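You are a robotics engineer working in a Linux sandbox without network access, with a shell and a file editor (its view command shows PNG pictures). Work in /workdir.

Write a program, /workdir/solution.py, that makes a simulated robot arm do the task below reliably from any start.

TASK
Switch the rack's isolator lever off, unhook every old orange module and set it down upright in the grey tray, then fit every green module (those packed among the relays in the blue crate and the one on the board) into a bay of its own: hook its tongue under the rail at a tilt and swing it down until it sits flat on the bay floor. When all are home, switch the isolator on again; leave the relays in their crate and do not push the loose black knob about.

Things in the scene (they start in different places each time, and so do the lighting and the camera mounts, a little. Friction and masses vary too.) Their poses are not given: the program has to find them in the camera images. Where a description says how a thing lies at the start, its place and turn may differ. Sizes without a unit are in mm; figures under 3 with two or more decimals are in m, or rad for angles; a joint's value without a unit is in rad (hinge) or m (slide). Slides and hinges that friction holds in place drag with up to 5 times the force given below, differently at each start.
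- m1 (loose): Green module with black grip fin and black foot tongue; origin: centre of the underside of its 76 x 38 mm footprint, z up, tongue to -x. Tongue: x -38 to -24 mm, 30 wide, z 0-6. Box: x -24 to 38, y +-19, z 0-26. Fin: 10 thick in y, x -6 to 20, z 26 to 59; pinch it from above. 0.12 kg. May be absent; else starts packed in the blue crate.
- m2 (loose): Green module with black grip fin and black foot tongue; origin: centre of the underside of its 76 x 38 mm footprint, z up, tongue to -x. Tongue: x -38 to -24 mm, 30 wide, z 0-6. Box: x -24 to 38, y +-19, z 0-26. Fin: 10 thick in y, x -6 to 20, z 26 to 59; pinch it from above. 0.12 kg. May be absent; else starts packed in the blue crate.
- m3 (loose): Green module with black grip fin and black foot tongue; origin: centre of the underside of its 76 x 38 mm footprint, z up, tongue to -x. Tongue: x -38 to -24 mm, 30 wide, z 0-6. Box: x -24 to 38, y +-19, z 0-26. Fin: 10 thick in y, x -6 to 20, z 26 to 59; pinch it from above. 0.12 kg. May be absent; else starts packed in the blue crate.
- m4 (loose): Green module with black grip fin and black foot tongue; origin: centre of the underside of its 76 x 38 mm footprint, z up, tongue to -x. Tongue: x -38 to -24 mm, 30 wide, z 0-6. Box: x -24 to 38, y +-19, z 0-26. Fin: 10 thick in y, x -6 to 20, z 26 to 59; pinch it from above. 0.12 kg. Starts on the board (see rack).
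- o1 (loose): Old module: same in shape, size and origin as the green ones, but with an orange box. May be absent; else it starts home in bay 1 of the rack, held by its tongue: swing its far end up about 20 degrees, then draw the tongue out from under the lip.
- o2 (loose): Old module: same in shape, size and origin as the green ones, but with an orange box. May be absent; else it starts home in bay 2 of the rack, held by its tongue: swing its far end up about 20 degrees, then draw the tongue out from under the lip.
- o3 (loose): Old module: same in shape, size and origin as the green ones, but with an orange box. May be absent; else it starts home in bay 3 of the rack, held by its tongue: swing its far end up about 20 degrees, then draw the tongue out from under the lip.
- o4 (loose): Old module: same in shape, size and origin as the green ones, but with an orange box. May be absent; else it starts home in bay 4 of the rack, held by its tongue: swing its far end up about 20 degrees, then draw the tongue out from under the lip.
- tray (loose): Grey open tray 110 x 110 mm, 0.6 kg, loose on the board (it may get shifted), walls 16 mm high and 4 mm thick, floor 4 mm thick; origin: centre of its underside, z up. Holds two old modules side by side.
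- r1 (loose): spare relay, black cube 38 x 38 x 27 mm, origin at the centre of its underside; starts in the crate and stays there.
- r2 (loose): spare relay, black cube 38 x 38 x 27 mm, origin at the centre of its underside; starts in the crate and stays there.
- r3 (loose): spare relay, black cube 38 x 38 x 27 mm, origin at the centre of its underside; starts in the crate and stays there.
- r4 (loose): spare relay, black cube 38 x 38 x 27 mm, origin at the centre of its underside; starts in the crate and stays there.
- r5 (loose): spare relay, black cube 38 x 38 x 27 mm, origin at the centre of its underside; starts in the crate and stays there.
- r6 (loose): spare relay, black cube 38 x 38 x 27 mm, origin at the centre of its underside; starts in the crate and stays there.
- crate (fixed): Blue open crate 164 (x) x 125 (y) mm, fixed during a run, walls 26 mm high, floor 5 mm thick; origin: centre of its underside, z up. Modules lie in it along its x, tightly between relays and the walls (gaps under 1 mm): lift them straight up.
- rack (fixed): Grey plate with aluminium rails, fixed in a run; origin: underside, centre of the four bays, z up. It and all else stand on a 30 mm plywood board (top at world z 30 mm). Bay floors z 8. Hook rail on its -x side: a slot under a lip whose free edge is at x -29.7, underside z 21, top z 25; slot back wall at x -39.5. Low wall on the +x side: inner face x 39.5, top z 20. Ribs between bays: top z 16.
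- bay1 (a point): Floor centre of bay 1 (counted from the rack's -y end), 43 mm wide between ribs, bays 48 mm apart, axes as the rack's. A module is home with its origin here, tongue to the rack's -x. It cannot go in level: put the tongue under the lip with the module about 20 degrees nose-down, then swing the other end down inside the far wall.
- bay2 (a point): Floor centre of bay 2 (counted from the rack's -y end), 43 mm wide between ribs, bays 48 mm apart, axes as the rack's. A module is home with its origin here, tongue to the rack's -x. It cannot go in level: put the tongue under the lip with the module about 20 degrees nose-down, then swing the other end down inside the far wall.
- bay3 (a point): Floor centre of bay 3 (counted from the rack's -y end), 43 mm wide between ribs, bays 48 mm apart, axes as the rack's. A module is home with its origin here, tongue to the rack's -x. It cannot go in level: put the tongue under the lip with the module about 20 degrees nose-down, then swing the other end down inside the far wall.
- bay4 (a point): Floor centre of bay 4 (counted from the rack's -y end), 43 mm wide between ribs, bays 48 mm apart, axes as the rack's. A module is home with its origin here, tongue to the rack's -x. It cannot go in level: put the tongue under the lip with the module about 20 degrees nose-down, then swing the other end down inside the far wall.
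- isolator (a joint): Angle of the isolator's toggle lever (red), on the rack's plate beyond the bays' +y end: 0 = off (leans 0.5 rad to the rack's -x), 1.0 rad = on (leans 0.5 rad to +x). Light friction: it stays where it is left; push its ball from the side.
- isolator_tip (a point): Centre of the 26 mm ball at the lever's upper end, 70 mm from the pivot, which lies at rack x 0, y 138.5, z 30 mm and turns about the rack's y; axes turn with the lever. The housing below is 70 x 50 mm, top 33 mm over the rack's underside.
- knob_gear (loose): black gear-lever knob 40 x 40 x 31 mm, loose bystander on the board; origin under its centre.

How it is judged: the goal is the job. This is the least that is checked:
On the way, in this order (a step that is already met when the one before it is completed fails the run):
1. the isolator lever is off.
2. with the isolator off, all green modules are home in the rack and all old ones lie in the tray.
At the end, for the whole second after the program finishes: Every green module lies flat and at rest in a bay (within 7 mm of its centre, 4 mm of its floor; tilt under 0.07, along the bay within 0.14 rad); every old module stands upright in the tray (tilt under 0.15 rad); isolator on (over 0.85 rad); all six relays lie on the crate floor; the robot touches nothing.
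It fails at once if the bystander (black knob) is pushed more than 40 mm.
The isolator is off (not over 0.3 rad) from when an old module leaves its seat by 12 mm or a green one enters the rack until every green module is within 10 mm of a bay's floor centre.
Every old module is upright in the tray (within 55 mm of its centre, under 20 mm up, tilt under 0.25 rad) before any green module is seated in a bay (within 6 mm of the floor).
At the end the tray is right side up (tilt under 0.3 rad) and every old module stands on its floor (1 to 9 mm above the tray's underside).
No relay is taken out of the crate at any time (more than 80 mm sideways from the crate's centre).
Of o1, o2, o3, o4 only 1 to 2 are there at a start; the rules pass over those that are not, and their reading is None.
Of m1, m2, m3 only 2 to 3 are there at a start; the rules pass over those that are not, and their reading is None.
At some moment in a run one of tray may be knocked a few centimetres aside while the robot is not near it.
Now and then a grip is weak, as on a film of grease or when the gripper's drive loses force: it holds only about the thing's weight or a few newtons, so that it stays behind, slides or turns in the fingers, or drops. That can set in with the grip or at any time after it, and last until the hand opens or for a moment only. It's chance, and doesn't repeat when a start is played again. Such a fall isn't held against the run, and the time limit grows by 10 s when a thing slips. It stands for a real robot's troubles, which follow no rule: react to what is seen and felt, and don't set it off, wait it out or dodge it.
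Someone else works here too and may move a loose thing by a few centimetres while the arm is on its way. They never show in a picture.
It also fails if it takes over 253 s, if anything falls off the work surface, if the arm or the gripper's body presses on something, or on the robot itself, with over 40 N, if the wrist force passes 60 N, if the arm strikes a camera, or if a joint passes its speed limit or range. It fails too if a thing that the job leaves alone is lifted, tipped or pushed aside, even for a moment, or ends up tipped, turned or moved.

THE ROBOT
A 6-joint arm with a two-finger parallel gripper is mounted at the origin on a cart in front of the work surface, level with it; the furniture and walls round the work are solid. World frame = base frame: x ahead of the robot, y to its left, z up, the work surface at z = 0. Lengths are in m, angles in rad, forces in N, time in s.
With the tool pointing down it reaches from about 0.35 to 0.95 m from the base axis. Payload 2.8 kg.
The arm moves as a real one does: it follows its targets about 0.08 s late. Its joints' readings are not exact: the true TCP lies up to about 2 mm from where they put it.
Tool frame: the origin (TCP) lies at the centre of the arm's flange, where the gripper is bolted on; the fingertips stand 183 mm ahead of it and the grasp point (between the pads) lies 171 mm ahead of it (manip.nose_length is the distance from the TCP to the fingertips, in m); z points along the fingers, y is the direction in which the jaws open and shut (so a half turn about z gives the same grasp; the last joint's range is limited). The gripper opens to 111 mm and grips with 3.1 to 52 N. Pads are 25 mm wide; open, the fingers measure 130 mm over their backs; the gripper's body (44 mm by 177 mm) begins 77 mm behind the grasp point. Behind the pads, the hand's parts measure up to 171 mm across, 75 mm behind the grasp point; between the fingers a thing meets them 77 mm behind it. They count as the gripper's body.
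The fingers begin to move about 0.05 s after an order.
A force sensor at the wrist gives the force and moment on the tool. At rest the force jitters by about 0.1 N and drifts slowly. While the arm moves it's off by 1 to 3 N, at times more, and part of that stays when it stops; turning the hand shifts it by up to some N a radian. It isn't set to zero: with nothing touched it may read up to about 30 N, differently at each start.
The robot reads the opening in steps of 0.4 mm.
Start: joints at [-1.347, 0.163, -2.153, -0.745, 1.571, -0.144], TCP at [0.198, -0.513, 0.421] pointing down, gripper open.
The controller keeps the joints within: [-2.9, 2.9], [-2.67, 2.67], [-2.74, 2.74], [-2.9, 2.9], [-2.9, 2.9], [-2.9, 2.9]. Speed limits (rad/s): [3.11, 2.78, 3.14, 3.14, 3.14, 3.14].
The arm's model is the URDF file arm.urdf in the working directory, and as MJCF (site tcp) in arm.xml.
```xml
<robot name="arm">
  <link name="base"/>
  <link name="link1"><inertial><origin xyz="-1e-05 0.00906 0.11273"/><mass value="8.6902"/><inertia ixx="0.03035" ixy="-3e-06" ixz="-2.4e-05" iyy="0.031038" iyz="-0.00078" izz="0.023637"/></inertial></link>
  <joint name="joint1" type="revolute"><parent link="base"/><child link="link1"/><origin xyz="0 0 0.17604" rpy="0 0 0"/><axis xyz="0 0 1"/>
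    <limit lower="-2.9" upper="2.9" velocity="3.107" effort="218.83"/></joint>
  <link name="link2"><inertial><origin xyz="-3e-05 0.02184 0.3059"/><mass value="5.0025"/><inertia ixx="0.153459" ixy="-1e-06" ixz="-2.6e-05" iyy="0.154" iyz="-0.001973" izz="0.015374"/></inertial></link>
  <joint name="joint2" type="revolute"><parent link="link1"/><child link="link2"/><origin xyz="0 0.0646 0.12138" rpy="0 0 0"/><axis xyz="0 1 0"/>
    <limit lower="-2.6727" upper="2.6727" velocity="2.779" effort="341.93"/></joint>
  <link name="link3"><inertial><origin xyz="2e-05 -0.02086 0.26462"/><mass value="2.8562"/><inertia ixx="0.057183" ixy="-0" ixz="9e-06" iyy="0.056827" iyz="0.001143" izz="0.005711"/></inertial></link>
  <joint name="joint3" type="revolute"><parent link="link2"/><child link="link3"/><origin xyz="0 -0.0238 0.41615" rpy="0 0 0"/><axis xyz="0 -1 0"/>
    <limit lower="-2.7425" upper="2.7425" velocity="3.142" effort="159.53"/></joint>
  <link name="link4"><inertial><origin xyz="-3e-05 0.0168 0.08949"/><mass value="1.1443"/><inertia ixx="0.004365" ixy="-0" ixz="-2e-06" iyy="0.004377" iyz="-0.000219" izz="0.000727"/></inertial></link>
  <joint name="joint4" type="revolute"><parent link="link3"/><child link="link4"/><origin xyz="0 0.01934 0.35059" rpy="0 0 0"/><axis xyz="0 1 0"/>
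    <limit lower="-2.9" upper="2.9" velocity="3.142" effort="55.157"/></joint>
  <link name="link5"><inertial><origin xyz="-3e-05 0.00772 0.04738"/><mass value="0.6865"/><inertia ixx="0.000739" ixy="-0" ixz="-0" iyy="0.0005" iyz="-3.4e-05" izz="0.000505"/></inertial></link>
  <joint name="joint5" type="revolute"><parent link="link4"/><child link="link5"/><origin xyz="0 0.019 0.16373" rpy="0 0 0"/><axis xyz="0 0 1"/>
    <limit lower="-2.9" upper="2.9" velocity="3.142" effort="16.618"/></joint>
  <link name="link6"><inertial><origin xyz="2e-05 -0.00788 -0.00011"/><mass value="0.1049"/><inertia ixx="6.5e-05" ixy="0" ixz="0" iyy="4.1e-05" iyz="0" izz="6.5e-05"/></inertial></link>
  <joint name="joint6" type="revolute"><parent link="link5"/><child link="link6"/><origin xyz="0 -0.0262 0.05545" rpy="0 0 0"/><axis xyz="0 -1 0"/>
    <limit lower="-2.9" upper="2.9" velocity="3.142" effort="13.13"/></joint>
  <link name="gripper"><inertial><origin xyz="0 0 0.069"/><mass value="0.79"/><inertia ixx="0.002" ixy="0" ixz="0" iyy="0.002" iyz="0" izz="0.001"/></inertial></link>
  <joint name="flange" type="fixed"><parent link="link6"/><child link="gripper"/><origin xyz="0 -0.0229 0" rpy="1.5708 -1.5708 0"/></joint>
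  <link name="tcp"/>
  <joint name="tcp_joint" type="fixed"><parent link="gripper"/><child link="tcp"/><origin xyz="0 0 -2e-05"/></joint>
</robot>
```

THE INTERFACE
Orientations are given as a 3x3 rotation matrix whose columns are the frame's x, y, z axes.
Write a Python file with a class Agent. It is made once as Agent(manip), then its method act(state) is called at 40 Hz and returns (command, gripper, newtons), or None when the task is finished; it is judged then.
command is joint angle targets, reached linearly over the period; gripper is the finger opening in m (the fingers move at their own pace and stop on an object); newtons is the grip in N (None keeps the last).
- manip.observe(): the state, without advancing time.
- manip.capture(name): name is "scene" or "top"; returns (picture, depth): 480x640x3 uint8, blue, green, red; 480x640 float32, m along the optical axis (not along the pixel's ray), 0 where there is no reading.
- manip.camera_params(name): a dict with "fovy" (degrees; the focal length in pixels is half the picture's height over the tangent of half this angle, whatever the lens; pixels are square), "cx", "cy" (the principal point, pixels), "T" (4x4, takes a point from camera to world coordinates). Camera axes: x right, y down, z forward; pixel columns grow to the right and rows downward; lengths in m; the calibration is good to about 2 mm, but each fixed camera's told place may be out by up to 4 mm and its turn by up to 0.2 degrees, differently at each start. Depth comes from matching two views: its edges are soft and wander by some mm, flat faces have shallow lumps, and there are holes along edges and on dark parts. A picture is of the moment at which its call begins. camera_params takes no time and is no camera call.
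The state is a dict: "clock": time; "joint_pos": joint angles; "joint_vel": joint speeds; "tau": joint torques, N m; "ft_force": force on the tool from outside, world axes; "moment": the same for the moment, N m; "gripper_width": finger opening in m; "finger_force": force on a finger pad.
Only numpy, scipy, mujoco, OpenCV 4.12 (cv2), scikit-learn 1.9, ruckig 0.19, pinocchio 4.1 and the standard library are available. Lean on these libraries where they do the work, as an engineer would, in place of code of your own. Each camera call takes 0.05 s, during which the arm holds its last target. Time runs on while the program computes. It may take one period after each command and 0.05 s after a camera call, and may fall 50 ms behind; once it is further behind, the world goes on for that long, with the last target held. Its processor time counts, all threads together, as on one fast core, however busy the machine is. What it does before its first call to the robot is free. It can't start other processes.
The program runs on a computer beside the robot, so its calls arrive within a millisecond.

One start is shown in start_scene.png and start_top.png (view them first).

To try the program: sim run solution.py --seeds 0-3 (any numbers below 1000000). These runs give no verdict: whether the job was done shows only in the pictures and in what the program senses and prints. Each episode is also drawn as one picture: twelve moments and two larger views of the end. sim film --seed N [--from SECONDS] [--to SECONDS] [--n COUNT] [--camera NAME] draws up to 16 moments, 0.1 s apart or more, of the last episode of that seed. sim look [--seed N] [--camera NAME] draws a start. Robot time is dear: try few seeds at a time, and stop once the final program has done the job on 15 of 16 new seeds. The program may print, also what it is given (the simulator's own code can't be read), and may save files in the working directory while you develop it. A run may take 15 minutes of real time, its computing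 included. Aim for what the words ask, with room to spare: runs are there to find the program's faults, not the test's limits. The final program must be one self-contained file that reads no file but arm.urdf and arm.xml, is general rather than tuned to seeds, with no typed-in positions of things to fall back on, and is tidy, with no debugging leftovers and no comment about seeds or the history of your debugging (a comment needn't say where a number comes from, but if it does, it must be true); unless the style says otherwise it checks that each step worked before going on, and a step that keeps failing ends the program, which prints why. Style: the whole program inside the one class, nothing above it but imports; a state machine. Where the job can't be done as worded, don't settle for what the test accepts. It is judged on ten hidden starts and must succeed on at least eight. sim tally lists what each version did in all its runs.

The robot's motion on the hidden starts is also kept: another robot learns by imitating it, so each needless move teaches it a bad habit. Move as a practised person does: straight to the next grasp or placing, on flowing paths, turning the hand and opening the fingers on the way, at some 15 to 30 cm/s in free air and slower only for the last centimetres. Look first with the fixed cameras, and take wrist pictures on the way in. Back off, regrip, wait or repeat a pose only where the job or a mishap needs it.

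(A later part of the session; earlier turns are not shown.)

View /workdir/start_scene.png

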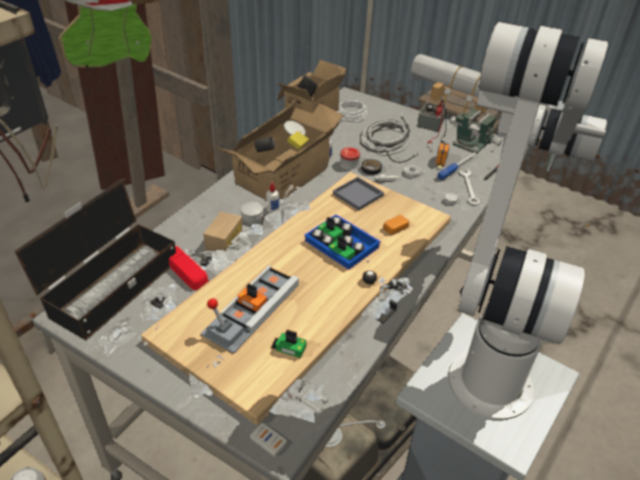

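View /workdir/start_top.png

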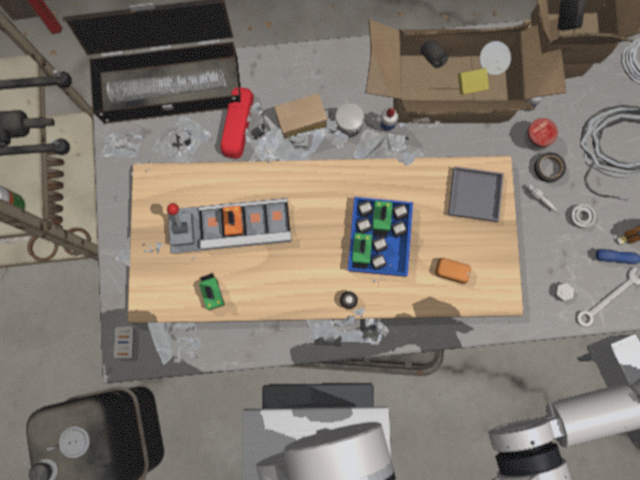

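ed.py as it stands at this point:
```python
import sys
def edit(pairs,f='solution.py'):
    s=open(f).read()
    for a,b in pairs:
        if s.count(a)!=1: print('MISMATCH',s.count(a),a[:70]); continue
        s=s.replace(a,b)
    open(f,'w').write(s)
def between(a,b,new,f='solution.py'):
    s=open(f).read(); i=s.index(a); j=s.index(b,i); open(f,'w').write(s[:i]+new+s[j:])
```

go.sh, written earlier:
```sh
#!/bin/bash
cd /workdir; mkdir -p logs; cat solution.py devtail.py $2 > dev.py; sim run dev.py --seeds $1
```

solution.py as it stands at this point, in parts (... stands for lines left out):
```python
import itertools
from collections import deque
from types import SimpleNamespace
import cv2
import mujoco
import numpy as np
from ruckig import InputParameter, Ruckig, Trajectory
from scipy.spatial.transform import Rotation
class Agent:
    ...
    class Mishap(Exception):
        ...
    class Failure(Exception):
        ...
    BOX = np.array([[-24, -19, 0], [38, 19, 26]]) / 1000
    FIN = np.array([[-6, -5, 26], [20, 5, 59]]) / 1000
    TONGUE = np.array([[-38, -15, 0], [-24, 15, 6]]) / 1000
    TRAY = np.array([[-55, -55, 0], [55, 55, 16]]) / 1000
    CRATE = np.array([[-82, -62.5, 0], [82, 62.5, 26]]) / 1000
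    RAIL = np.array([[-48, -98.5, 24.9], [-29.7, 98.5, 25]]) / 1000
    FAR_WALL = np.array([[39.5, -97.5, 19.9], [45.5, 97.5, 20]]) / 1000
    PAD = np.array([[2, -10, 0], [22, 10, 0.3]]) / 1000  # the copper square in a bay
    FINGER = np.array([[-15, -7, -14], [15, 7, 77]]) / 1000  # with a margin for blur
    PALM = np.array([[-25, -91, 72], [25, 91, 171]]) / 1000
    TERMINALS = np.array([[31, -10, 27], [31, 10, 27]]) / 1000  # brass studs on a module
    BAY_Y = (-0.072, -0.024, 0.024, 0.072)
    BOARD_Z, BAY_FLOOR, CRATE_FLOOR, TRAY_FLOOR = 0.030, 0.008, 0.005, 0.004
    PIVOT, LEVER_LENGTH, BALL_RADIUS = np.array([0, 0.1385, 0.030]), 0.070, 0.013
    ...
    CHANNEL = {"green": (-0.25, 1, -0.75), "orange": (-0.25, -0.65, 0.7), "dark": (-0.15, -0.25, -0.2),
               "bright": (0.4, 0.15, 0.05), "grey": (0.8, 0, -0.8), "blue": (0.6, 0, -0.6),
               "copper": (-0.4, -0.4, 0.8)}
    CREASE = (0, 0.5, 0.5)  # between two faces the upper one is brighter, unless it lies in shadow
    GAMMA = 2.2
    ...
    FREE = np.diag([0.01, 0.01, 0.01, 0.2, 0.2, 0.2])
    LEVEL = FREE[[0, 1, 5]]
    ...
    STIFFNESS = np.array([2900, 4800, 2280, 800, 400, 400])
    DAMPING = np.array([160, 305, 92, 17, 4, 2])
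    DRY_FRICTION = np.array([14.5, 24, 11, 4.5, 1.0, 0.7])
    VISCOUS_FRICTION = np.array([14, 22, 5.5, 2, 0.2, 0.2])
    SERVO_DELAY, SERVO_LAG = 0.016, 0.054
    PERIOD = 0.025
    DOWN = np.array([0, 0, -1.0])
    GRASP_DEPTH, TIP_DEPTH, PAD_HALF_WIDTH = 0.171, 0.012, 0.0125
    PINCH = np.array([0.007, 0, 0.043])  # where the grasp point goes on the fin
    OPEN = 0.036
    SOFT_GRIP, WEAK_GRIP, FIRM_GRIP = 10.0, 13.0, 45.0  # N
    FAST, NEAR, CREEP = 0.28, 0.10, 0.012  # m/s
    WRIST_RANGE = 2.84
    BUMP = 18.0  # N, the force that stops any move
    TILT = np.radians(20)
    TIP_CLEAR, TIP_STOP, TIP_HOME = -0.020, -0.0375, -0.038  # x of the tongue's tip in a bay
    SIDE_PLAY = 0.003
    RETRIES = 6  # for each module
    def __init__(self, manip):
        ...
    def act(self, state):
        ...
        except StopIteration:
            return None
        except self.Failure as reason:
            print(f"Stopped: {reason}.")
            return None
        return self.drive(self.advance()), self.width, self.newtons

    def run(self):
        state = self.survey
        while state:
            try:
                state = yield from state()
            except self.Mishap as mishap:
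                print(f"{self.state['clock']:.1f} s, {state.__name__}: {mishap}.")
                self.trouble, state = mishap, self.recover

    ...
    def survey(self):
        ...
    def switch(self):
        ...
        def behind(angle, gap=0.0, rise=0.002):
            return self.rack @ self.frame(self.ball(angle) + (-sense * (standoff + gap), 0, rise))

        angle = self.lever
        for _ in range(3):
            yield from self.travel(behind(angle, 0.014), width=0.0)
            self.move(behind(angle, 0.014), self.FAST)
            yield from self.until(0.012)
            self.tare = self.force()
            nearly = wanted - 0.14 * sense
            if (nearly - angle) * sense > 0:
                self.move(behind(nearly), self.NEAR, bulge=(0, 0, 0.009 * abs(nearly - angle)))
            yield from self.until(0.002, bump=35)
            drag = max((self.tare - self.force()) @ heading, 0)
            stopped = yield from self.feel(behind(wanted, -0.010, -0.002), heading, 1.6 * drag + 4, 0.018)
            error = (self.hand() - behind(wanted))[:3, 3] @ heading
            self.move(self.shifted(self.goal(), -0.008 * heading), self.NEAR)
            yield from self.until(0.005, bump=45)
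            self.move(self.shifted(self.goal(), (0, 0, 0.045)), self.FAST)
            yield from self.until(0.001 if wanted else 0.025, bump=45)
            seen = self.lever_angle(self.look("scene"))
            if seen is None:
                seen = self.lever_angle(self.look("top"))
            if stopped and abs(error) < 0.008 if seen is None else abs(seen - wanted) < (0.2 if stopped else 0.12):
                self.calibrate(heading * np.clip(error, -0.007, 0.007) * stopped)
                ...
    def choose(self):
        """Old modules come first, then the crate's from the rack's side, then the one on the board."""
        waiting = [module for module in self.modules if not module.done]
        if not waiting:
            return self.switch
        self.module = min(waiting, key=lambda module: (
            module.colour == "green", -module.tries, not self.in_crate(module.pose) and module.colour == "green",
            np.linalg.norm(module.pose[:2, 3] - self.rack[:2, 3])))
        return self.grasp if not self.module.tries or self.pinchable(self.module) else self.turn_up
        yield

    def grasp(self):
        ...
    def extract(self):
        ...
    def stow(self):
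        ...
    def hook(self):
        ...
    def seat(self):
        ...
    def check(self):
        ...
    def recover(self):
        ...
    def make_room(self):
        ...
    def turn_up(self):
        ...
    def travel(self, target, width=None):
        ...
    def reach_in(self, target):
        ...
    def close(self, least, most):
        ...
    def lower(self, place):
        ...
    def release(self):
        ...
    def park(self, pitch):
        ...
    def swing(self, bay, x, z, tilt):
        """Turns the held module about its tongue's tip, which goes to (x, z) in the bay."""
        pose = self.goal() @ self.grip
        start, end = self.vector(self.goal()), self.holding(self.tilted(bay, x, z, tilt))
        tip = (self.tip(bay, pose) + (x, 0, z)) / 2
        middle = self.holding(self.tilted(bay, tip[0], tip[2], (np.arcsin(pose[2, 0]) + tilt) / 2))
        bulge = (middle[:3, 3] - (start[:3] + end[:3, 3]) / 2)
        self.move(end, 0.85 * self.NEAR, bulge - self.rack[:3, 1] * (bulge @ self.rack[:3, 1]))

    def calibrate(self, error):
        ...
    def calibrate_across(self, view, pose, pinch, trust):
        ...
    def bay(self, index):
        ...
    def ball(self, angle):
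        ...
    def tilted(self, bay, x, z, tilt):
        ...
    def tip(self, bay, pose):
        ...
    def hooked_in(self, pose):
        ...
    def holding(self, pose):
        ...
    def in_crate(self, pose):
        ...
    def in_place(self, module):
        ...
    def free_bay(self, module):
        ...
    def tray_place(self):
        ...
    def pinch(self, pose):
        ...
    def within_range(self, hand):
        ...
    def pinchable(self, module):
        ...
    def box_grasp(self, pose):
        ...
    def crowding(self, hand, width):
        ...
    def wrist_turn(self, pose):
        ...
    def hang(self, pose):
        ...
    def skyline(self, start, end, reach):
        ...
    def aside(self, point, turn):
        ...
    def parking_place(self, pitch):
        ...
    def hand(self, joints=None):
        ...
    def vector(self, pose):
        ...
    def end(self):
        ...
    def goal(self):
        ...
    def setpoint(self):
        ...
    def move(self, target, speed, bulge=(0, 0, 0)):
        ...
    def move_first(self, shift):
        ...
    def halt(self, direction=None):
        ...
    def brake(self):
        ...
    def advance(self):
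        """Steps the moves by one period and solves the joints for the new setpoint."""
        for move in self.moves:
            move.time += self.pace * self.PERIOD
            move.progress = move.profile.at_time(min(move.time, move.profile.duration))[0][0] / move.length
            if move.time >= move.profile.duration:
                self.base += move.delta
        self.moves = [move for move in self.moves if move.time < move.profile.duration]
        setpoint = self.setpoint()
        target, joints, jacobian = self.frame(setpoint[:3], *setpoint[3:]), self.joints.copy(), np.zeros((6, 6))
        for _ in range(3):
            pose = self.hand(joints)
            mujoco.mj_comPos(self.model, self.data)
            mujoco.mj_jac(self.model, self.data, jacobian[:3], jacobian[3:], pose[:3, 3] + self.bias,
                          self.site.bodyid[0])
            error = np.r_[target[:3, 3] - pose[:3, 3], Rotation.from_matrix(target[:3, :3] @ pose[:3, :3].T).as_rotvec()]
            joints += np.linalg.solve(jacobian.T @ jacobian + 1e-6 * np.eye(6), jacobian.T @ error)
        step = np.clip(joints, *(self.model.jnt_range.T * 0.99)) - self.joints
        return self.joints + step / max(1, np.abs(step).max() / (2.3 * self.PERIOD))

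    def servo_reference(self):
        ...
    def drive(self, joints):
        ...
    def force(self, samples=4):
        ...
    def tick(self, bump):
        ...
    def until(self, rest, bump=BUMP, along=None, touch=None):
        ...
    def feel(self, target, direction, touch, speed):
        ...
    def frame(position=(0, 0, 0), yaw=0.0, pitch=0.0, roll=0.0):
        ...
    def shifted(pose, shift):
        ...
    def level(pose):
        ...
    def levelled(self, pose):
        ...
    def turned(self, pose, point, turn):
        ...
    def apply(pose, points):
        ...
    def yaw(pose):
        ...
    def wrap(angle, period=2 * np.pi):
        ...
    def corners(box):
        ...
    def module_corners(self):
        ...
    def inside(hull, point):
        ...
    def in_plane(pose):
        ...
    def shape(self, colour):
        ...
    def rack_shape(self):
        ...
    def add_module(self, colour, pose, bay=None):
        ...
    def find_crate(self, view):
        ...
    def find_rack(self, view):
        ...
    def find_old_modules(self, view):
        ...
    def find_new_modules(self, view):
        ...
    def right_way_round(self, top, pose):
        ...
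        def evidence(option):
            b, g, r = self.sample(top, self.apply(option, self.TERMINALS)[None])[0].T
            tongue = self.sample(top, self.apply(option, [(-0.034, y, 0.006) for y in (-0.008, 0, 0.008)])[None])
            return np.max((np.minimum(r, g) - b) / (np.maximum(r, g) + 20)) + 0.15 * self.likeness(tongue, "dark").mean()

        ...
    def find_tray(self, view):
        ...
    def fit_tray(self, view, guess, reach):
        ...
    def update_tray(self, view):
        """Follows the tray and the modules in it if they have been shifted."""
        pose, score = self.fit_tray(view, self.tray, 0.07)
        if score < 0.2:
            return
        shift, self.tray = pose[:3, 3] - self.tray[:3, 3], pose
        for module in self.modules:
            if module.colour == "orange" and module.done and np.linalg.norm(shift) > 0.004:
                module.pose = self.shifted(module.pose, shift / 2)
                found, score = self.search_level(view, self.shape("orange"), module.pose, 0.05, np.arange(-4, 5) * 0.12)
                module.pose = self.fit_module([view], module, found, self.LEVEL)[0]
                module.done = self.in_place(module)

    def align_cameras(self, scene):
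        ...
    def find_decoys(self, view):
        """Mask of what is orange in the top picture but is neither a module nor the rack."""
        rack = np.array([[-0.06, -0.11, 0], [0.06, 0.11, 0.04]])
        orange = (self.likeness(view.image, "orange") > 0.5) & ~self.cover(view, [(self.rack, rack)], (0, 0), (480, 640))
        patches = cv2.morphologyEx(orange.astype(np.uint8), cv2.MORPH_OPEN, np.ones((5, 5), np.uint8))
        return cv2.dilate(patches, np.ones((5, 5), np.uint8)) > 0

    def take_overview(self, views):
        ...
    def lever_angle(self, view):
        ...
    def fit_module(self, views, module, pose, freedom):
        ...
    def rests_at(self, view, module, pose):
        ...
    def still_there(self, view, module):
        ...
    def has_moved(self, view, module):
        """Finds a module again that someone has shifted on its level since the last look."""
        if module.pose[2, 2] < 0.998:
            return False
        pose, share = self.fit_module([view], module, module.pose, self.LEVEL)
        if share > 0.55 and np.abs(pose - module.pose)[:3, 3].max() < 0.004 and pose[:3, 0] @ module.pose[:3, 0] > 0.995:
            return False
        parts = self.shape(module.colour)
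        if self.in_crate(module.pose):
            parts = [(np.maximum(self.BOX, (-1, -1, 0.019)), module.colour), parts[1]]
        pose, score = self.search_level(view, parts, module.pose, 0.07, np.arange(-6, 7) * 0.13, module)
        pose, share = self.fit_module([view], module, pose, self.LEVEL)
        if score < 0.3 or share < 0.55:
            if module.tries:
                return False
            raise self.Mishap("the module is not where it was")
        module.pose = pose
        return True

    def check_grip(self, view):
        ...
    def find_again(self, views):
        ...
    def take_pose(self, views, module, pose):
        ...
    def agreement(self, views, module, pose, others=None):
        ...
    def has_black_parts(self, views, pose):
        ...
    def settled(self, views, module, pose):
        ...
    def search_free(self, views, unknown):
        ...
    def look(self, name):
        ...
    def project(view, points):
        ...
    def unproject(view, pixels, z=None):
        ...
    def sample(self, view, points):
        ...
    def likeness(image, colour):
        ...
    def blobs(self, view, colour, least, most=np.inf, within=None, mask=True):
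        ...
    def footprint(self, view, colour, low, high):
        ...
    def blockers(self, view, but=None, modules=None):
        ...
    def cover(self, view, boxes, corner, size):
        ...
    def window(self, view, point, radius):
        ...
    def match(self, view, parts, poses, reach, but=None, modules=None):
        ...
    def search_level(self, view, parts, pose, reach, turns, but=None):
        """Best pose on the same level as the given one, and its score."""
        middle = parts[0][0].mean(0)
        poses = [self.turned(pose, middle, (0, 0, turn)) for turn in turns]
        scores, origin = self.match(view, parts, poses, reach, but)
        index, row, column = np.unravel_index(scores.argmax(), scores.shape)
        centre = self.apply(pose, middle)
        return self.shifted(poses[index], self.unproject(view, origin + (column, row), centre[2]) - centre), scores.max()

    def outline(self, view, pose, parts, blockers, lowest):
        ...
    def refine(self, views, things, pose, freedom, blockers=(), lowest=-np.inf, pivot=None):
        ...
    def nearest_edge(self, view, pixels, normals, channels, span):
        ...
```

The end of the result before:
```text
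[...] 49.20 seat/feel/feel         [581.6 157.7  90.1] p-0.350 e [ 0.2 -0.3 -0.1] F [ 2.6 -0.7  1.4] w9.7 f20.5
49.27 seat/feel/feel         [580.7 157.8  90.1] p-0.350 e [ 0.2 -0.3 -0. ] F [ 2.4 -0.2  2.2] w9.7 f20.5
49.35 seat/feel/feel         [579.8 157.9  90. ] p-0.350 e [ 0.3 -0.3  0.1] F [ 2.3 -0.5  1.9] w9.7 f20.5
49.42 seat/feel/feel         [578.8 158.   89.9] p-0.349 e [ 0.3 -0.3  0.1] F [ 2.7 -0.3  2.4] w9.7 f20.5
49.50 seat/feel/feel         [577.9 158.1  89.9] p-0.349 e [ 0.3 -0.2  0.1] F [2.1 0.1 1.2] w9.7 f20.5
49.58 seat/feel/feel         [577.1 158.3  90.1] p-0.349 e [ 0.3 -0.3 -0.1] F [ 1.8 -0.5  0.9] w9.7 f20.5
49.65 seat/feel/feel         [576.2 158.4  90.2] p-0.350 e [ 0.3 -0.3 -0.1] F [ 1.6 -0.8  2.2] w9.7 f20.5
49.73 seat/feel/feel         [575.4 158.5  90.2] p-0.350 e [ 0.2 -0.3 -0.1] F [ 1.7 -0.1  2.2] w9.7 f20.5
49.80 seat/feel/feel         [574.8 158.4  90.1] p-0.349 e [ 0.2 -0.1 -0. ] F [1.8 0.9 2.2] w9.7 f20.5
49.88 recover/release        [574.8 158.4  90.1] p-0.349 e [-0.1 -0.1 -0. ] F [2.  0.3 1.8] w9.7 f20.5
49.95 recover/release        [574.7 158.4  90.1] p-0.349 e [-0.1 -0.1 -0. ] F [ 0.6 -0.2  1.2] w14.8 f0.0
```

```bash
cd /workdir && cat > e.py <<'E'
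from ed import *
edit([
("""        waiting = [module for module in self.modules if not module.done]
        if not waiting:""","""        yield
        waiting = [module for module in self.modules if not module.done]
        if not waiting:"""),
("""else self.turn_up
        yield
""","""else self.turn_up
"""),
("""            error = np.r_[target[:3, 3] - pose[:3, 3], Rotation.from_matrix(target[:3, :3] @ pose[:3, :3].T).as_rotvec()]
""","""            turn = Rotation.from_matrix(target[:3, :3] @ pose[:3, :3].T).as_rotvec()
            error = np.r_[target[:3, 3] - pose[:3, 3], turn]
"""),
("""            return np.max((np.minimum(r, g) - b) / (np.maximum(r, g) + 20)) + 0.15 * self.likeness(tongue, "dark").mean()
""","""            brass = np.max((np.minimum(r, g) - b) / (np.maximum(r, g) + 20))
            return brass + 0.15 * self.likeness(tongue, "dark").mean()
"""),
("""        orange = (self.likeness(view.image, "orange") > 0.5) & ~self.cover(view, [(self.rack, rack)], (0, 0), (480, 640))
""","""        on_rack = self.cover(view, [(self.rack, rack)], (0, 0), view.depth.shape)
        orange = (self.likeness(view.image, "orange") > 0.5) & ~on_rack
"""),
("""        if share > 0.55 and np.abs(pose - module.pose)[:3, 3].max() < 0.004 and pose[:3, 0] @ module.pose[:3, 0] > 0.995:
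""","""        shift = np.abs(pose - module.pose)[:3, 3].max()
        if share > 0.55 and shift < 0.004 and pose[:3, 0] @ module.pose[:3, 0] > 0.995:
"""),
("""        return self.shifted(poses[index], self.unproject(view, origin + (column, row), centre[2]) - centre), scores.max()
""","""        found = self.unproject(view, origin + (column, row), centre[2])
        return self.shifted(poses[index], found - centre), scores.max()
"""),
("""            if stopped and abs(error) < 0.008 if seen is None else abs(seen - wanted) < (0.2 if stopped else 0.12):
""","""            felt = stopped and abs(error) < 0.008
            if felt if seen is None else abs(seen - wanted) < (0.2 if stopped else 0.12):
"""),
("""found, score = self.search_level(view, self.shape("orange"), module.pose, 0.05, np.arange(-4, 5) * 0.12)""",
 """found = self.search_level(view, self.shape("orange"), module.pose, 0.05, np.arange(-4, 5) * 0.12)[0]"""),
("""        bulge = (middle[:3, 3] - (start[:3] + end[:3, 3]) / 2)
""","""        bulge = middle[:3, 3] - (start[:3] + end[:3, 3]) / 2
"""),
("""    def run(self):
""",'''    def run(self):
        """Runs one state after another."""
'''),
])
E
python e.py; awk 'length>120{print FNR" "length}' solution.py; python -m pyflakes solution.py 2>&1 | head; for n in $(grep -oP '(?<=def )\w+' solution.py) $(grep -oP '\b[A-Z][A-Z_]{2,}\b' solution.py | sort -u); do c=$(grep -ow "$n" solution.py | wc -l); [ $c -lt 2 ] && echo unused $n; done; sim run solution.py --seeds 100-103
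```

```text
unused __init__
unused act
seed 100: ran (55.84 s, 0.12 s of it while the program computed)
  peaks (forces smoothed over 0.04 s; joint_speed as a share of its limit): {'wrist_N': 22.35, 'joint_speed': 0.65}; upsets: ['tray knocked at 17.4 s']
  printed:
    32.4 s, check: the module does not rest where it belongs.
seed 101: ran (53.4 s, 0.12 s of it while the program computed)
  peaks (forces smoothed over 0.04 s; joint_speed as a share of its limit): {'wrist_N': 15.96, 'joint_speed': 0.62}; upsets: ['tray knocked at 29.1 s']
seed 102: ran (47.03 s, 0.11 s of it while the program computed)
  peaks (forces smoothed over 0.04 s; joint_speed as a share of its limit): {'wrist_N': 18.81, 'joint_speed': 0.62}; upsets: ['m4 was moved 26 mm at 2.0 s']
seed 103: ran (63.97 s, 0.14 s of it while the program computed)
  peaks (forces smoothed over 0.04 s; joint_speed as a share of its limit): {'wrist_N': 20.74, 'joint_speed': 0.61}; upsets: ['m4 was moved 18 mm at 2.0 s', 'tray knocked at 31.7 s']
seed 100 drawn, picture: /workdir/pics/film_43_100.png
seed 101 drawn, picture: /workdir/pics/film_43_101.png
seed 102 drawn, picture: /workdir/pics/film_43_102.png
seed 103 drawn, picture: /workdir/pics/film_43_103.png
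4 run
```

```bash
cd /workdir && cat > ends.py <<'E'
import cv2,sys,numpy as np
ims=[]
for f in sys.argv[1:]:
    im=cv2.imread(f); h,w=im.shape[:2]; b=im[675:]
    t=cv2.resize(b[130:350,100:520],None,fx=1.9,fy=1.9,interpolation=cv2.INTER_CUBIC); s=cv2.resize(b[130:350,730:1050],None,fx=1.9,fy=1.9,interpolation=cv2.INTER_CUBIC)
    r=np.hstack([t,s]); cv2.putText(r,f.split('_')[-1],(5,25),0,.8,(0,0,255),2); ims.append(r)
cv2.imwrite('o.png',np.vstack(ims))
E
python ends.py pics/film_43_10[0-3].png
```

View /workdir/o.png

```bash
cd /workdir && sim film --seed 100 --from 29 --to 38 --n 16
```

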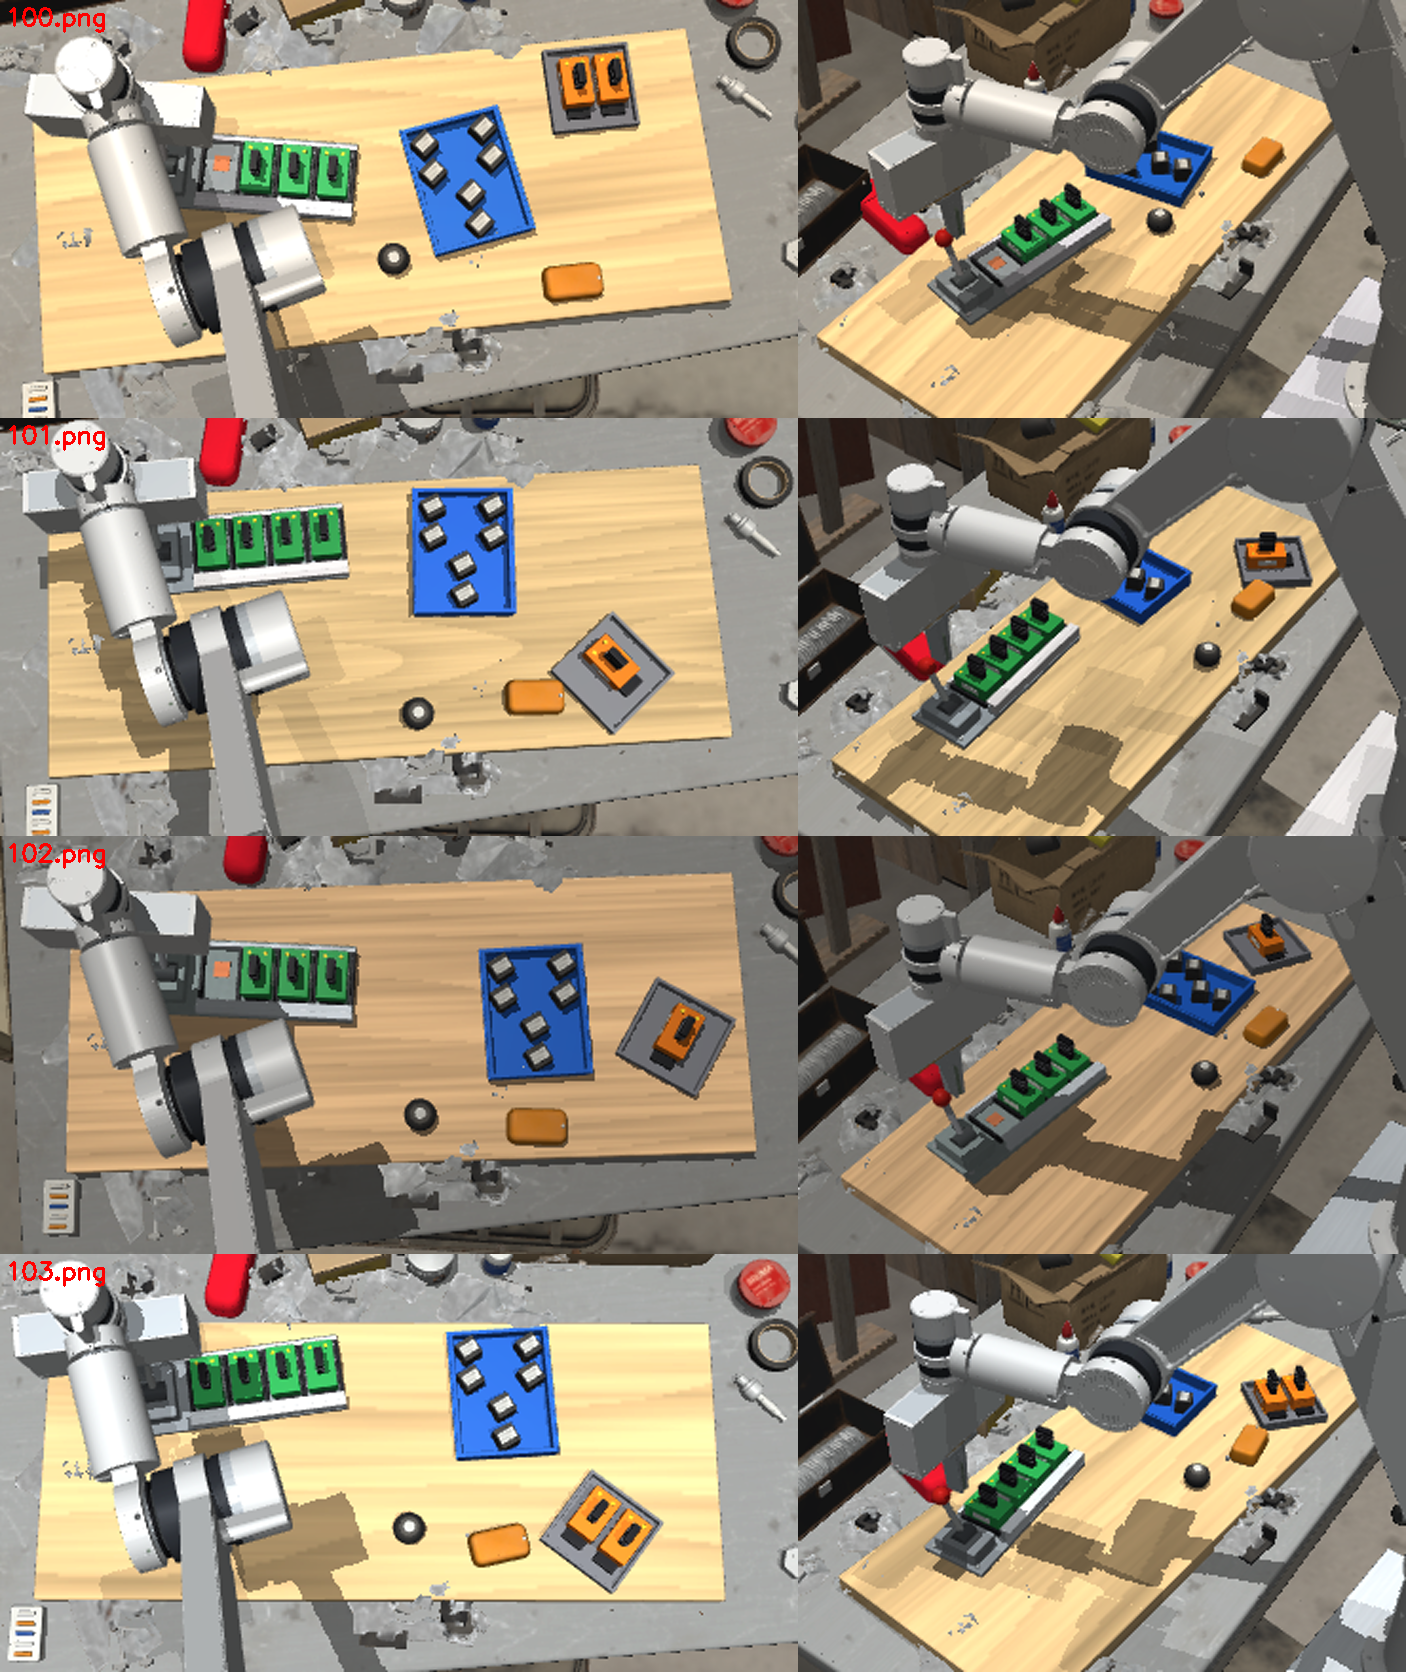

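```text
picture: /workdir/pics/part_7_100.png
```

View /workdir/pics/part_7_100.png

```bash
cd /workdir && ./go.sh 100; f=$(ls -t logs/*.txt | head -1); echo $f; grep -E -B1 -A6 'scene check' $f | cut -c1-130
```

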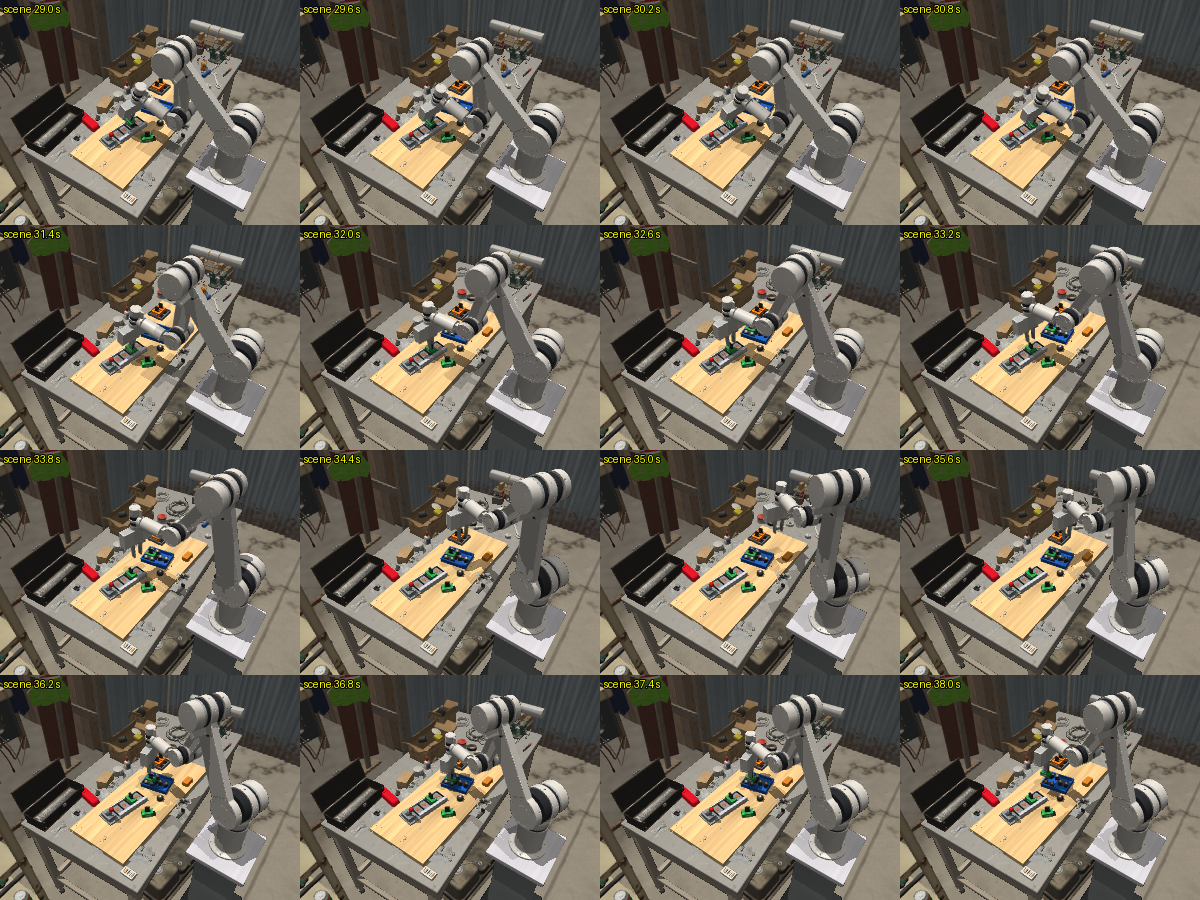

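```text
seed 100: ran (57.27 s, 1.59 s of it while the program computed)
  peaks (forces smoothed over 0.04 s; joint_speed as a share of its limit): {'wrist_N': 23.49, 'joint_speed': 0.65}; upsets: ['tray knocked at 17.4 s']
  printed:
    32.3 s, check: the module does not rest where it belongs.
    key 240054 done [np.True_, np.True_, True, True, True] tries [0, 0, 0, 1, 0] lever 1 bias [2.7 6.1 0. ]
seed 100 drawn, picture: /workdir/pics/film_44_100.png
1 run
logs/240054.txt
14.23 LOWER -0.329
14.66 LOOK 6 scene check
14.66   refine rests_at d [-3.  0.  2.] [0.    0.035 0.   ] share 0.857
14.66   refine rests_at d [-0.7 -1.9  0. ] [0. 0. 0.] share 0.837
14.73   search grey [ 0.3 -5.8  0. ] 0.638
14.73   refine fit_tray d [-0.2  5.9  0. ] [0.    0.    0.008] share 0.938
16.88 LOOK 7 scene grasp
16.88   refine has_moved d [0.1 0.6 0. ] [ 0.     0.    -0.025] share 1.0
--
23.81 LOWER 0.027
24.23 LOOK 11 scene check
24.23   refine rests_at d [-1.   0.   1.3] [ 0.     0.008 -0.   ] share 0.902
24.23   refine rests_at d [ 0.2 -1.3  0. ] [0. 0. 0.] share 0.902
24.31   search grey [ 5.6 -8.2  0. ] 0.37
24.31   refine fit_tray d [-5.3  8.   0. ] [ 0.     0.    -0.001] share 0.917
25.46 LOOK 12 scene grasp
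25.46   refine has_moved d [-1.  -0.2  0. ] [ 0.     0.    -0.026] share 0.93
--
30.61 FEEL True [-0.983  0.182 -0.   ] [-39.037  -0.256   0.886]
32.33 LOOK 14 scene check
32.33   refine rests_at d [-5.3  0.   1.8] [-0.     0.113 -0.   ] share 0.786
32.33   refine rests_at d [-0.  -0.6  0. ] [ 0.  0. -0.] share 0.793
33.23 LOOK 15 scene recover
33.23   refine rests_at d [-0.5  0.   0. ] [-0.     0.021 -0.   ] share 0.931
33.23   refine rests_at d [-0.3  0.2  0. ] [ 0.  0. -0.] share 0.914
34.83 LOOK 16 top recover
--
42.15 FEEL True [-0.983  0.182 -0.   ] [-3.8328e+01  1.0000e-02  8.0100e-01]
43.88 LOOK 20 scene check
43.88   refine rests_at d [-1.3  0.  -0.8] [-0.     0.032  0.   ] share 0.833
43.88   refine rests_at d [-1.   0.6  0. ] [ 0.  0. -0.] share 0.833
43.88 INBAY True [-0.952  0.641] 0.833
43.88   refine calibrate_across d [-0.   0.4  0. ] [ 0.  0. -0.] share 0.793
43.88 CAL [2.89  6.237 0.   ] [2.882 6.197 0.   ]
44.77 LOOK 21 scene grasp
--
50.08 FEEL True [-0.983  0.182 -0.   ] [-40.708   0.264   1.387]
51.80 LOOK 23 scene check
51.80   refine rests_at d [ 0.2  0.  -1. ] [ 0. -0. -0.] share 1.0
51.80   refine rests_at d [-0.6  0.6  0. ] [ 0.  0. -0.] share 1.0
51.80 INBAY True [-0.648  0.624] 1.0
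51.80   refine calibrate_across d [-0.   0.4  0. ] [ 0.  0. -0.] share 1.0
51.80 CAL [2.882 6.197 0.   ] [2.855 6.048 0.   ]
51.80 LOOK 24 top check
```

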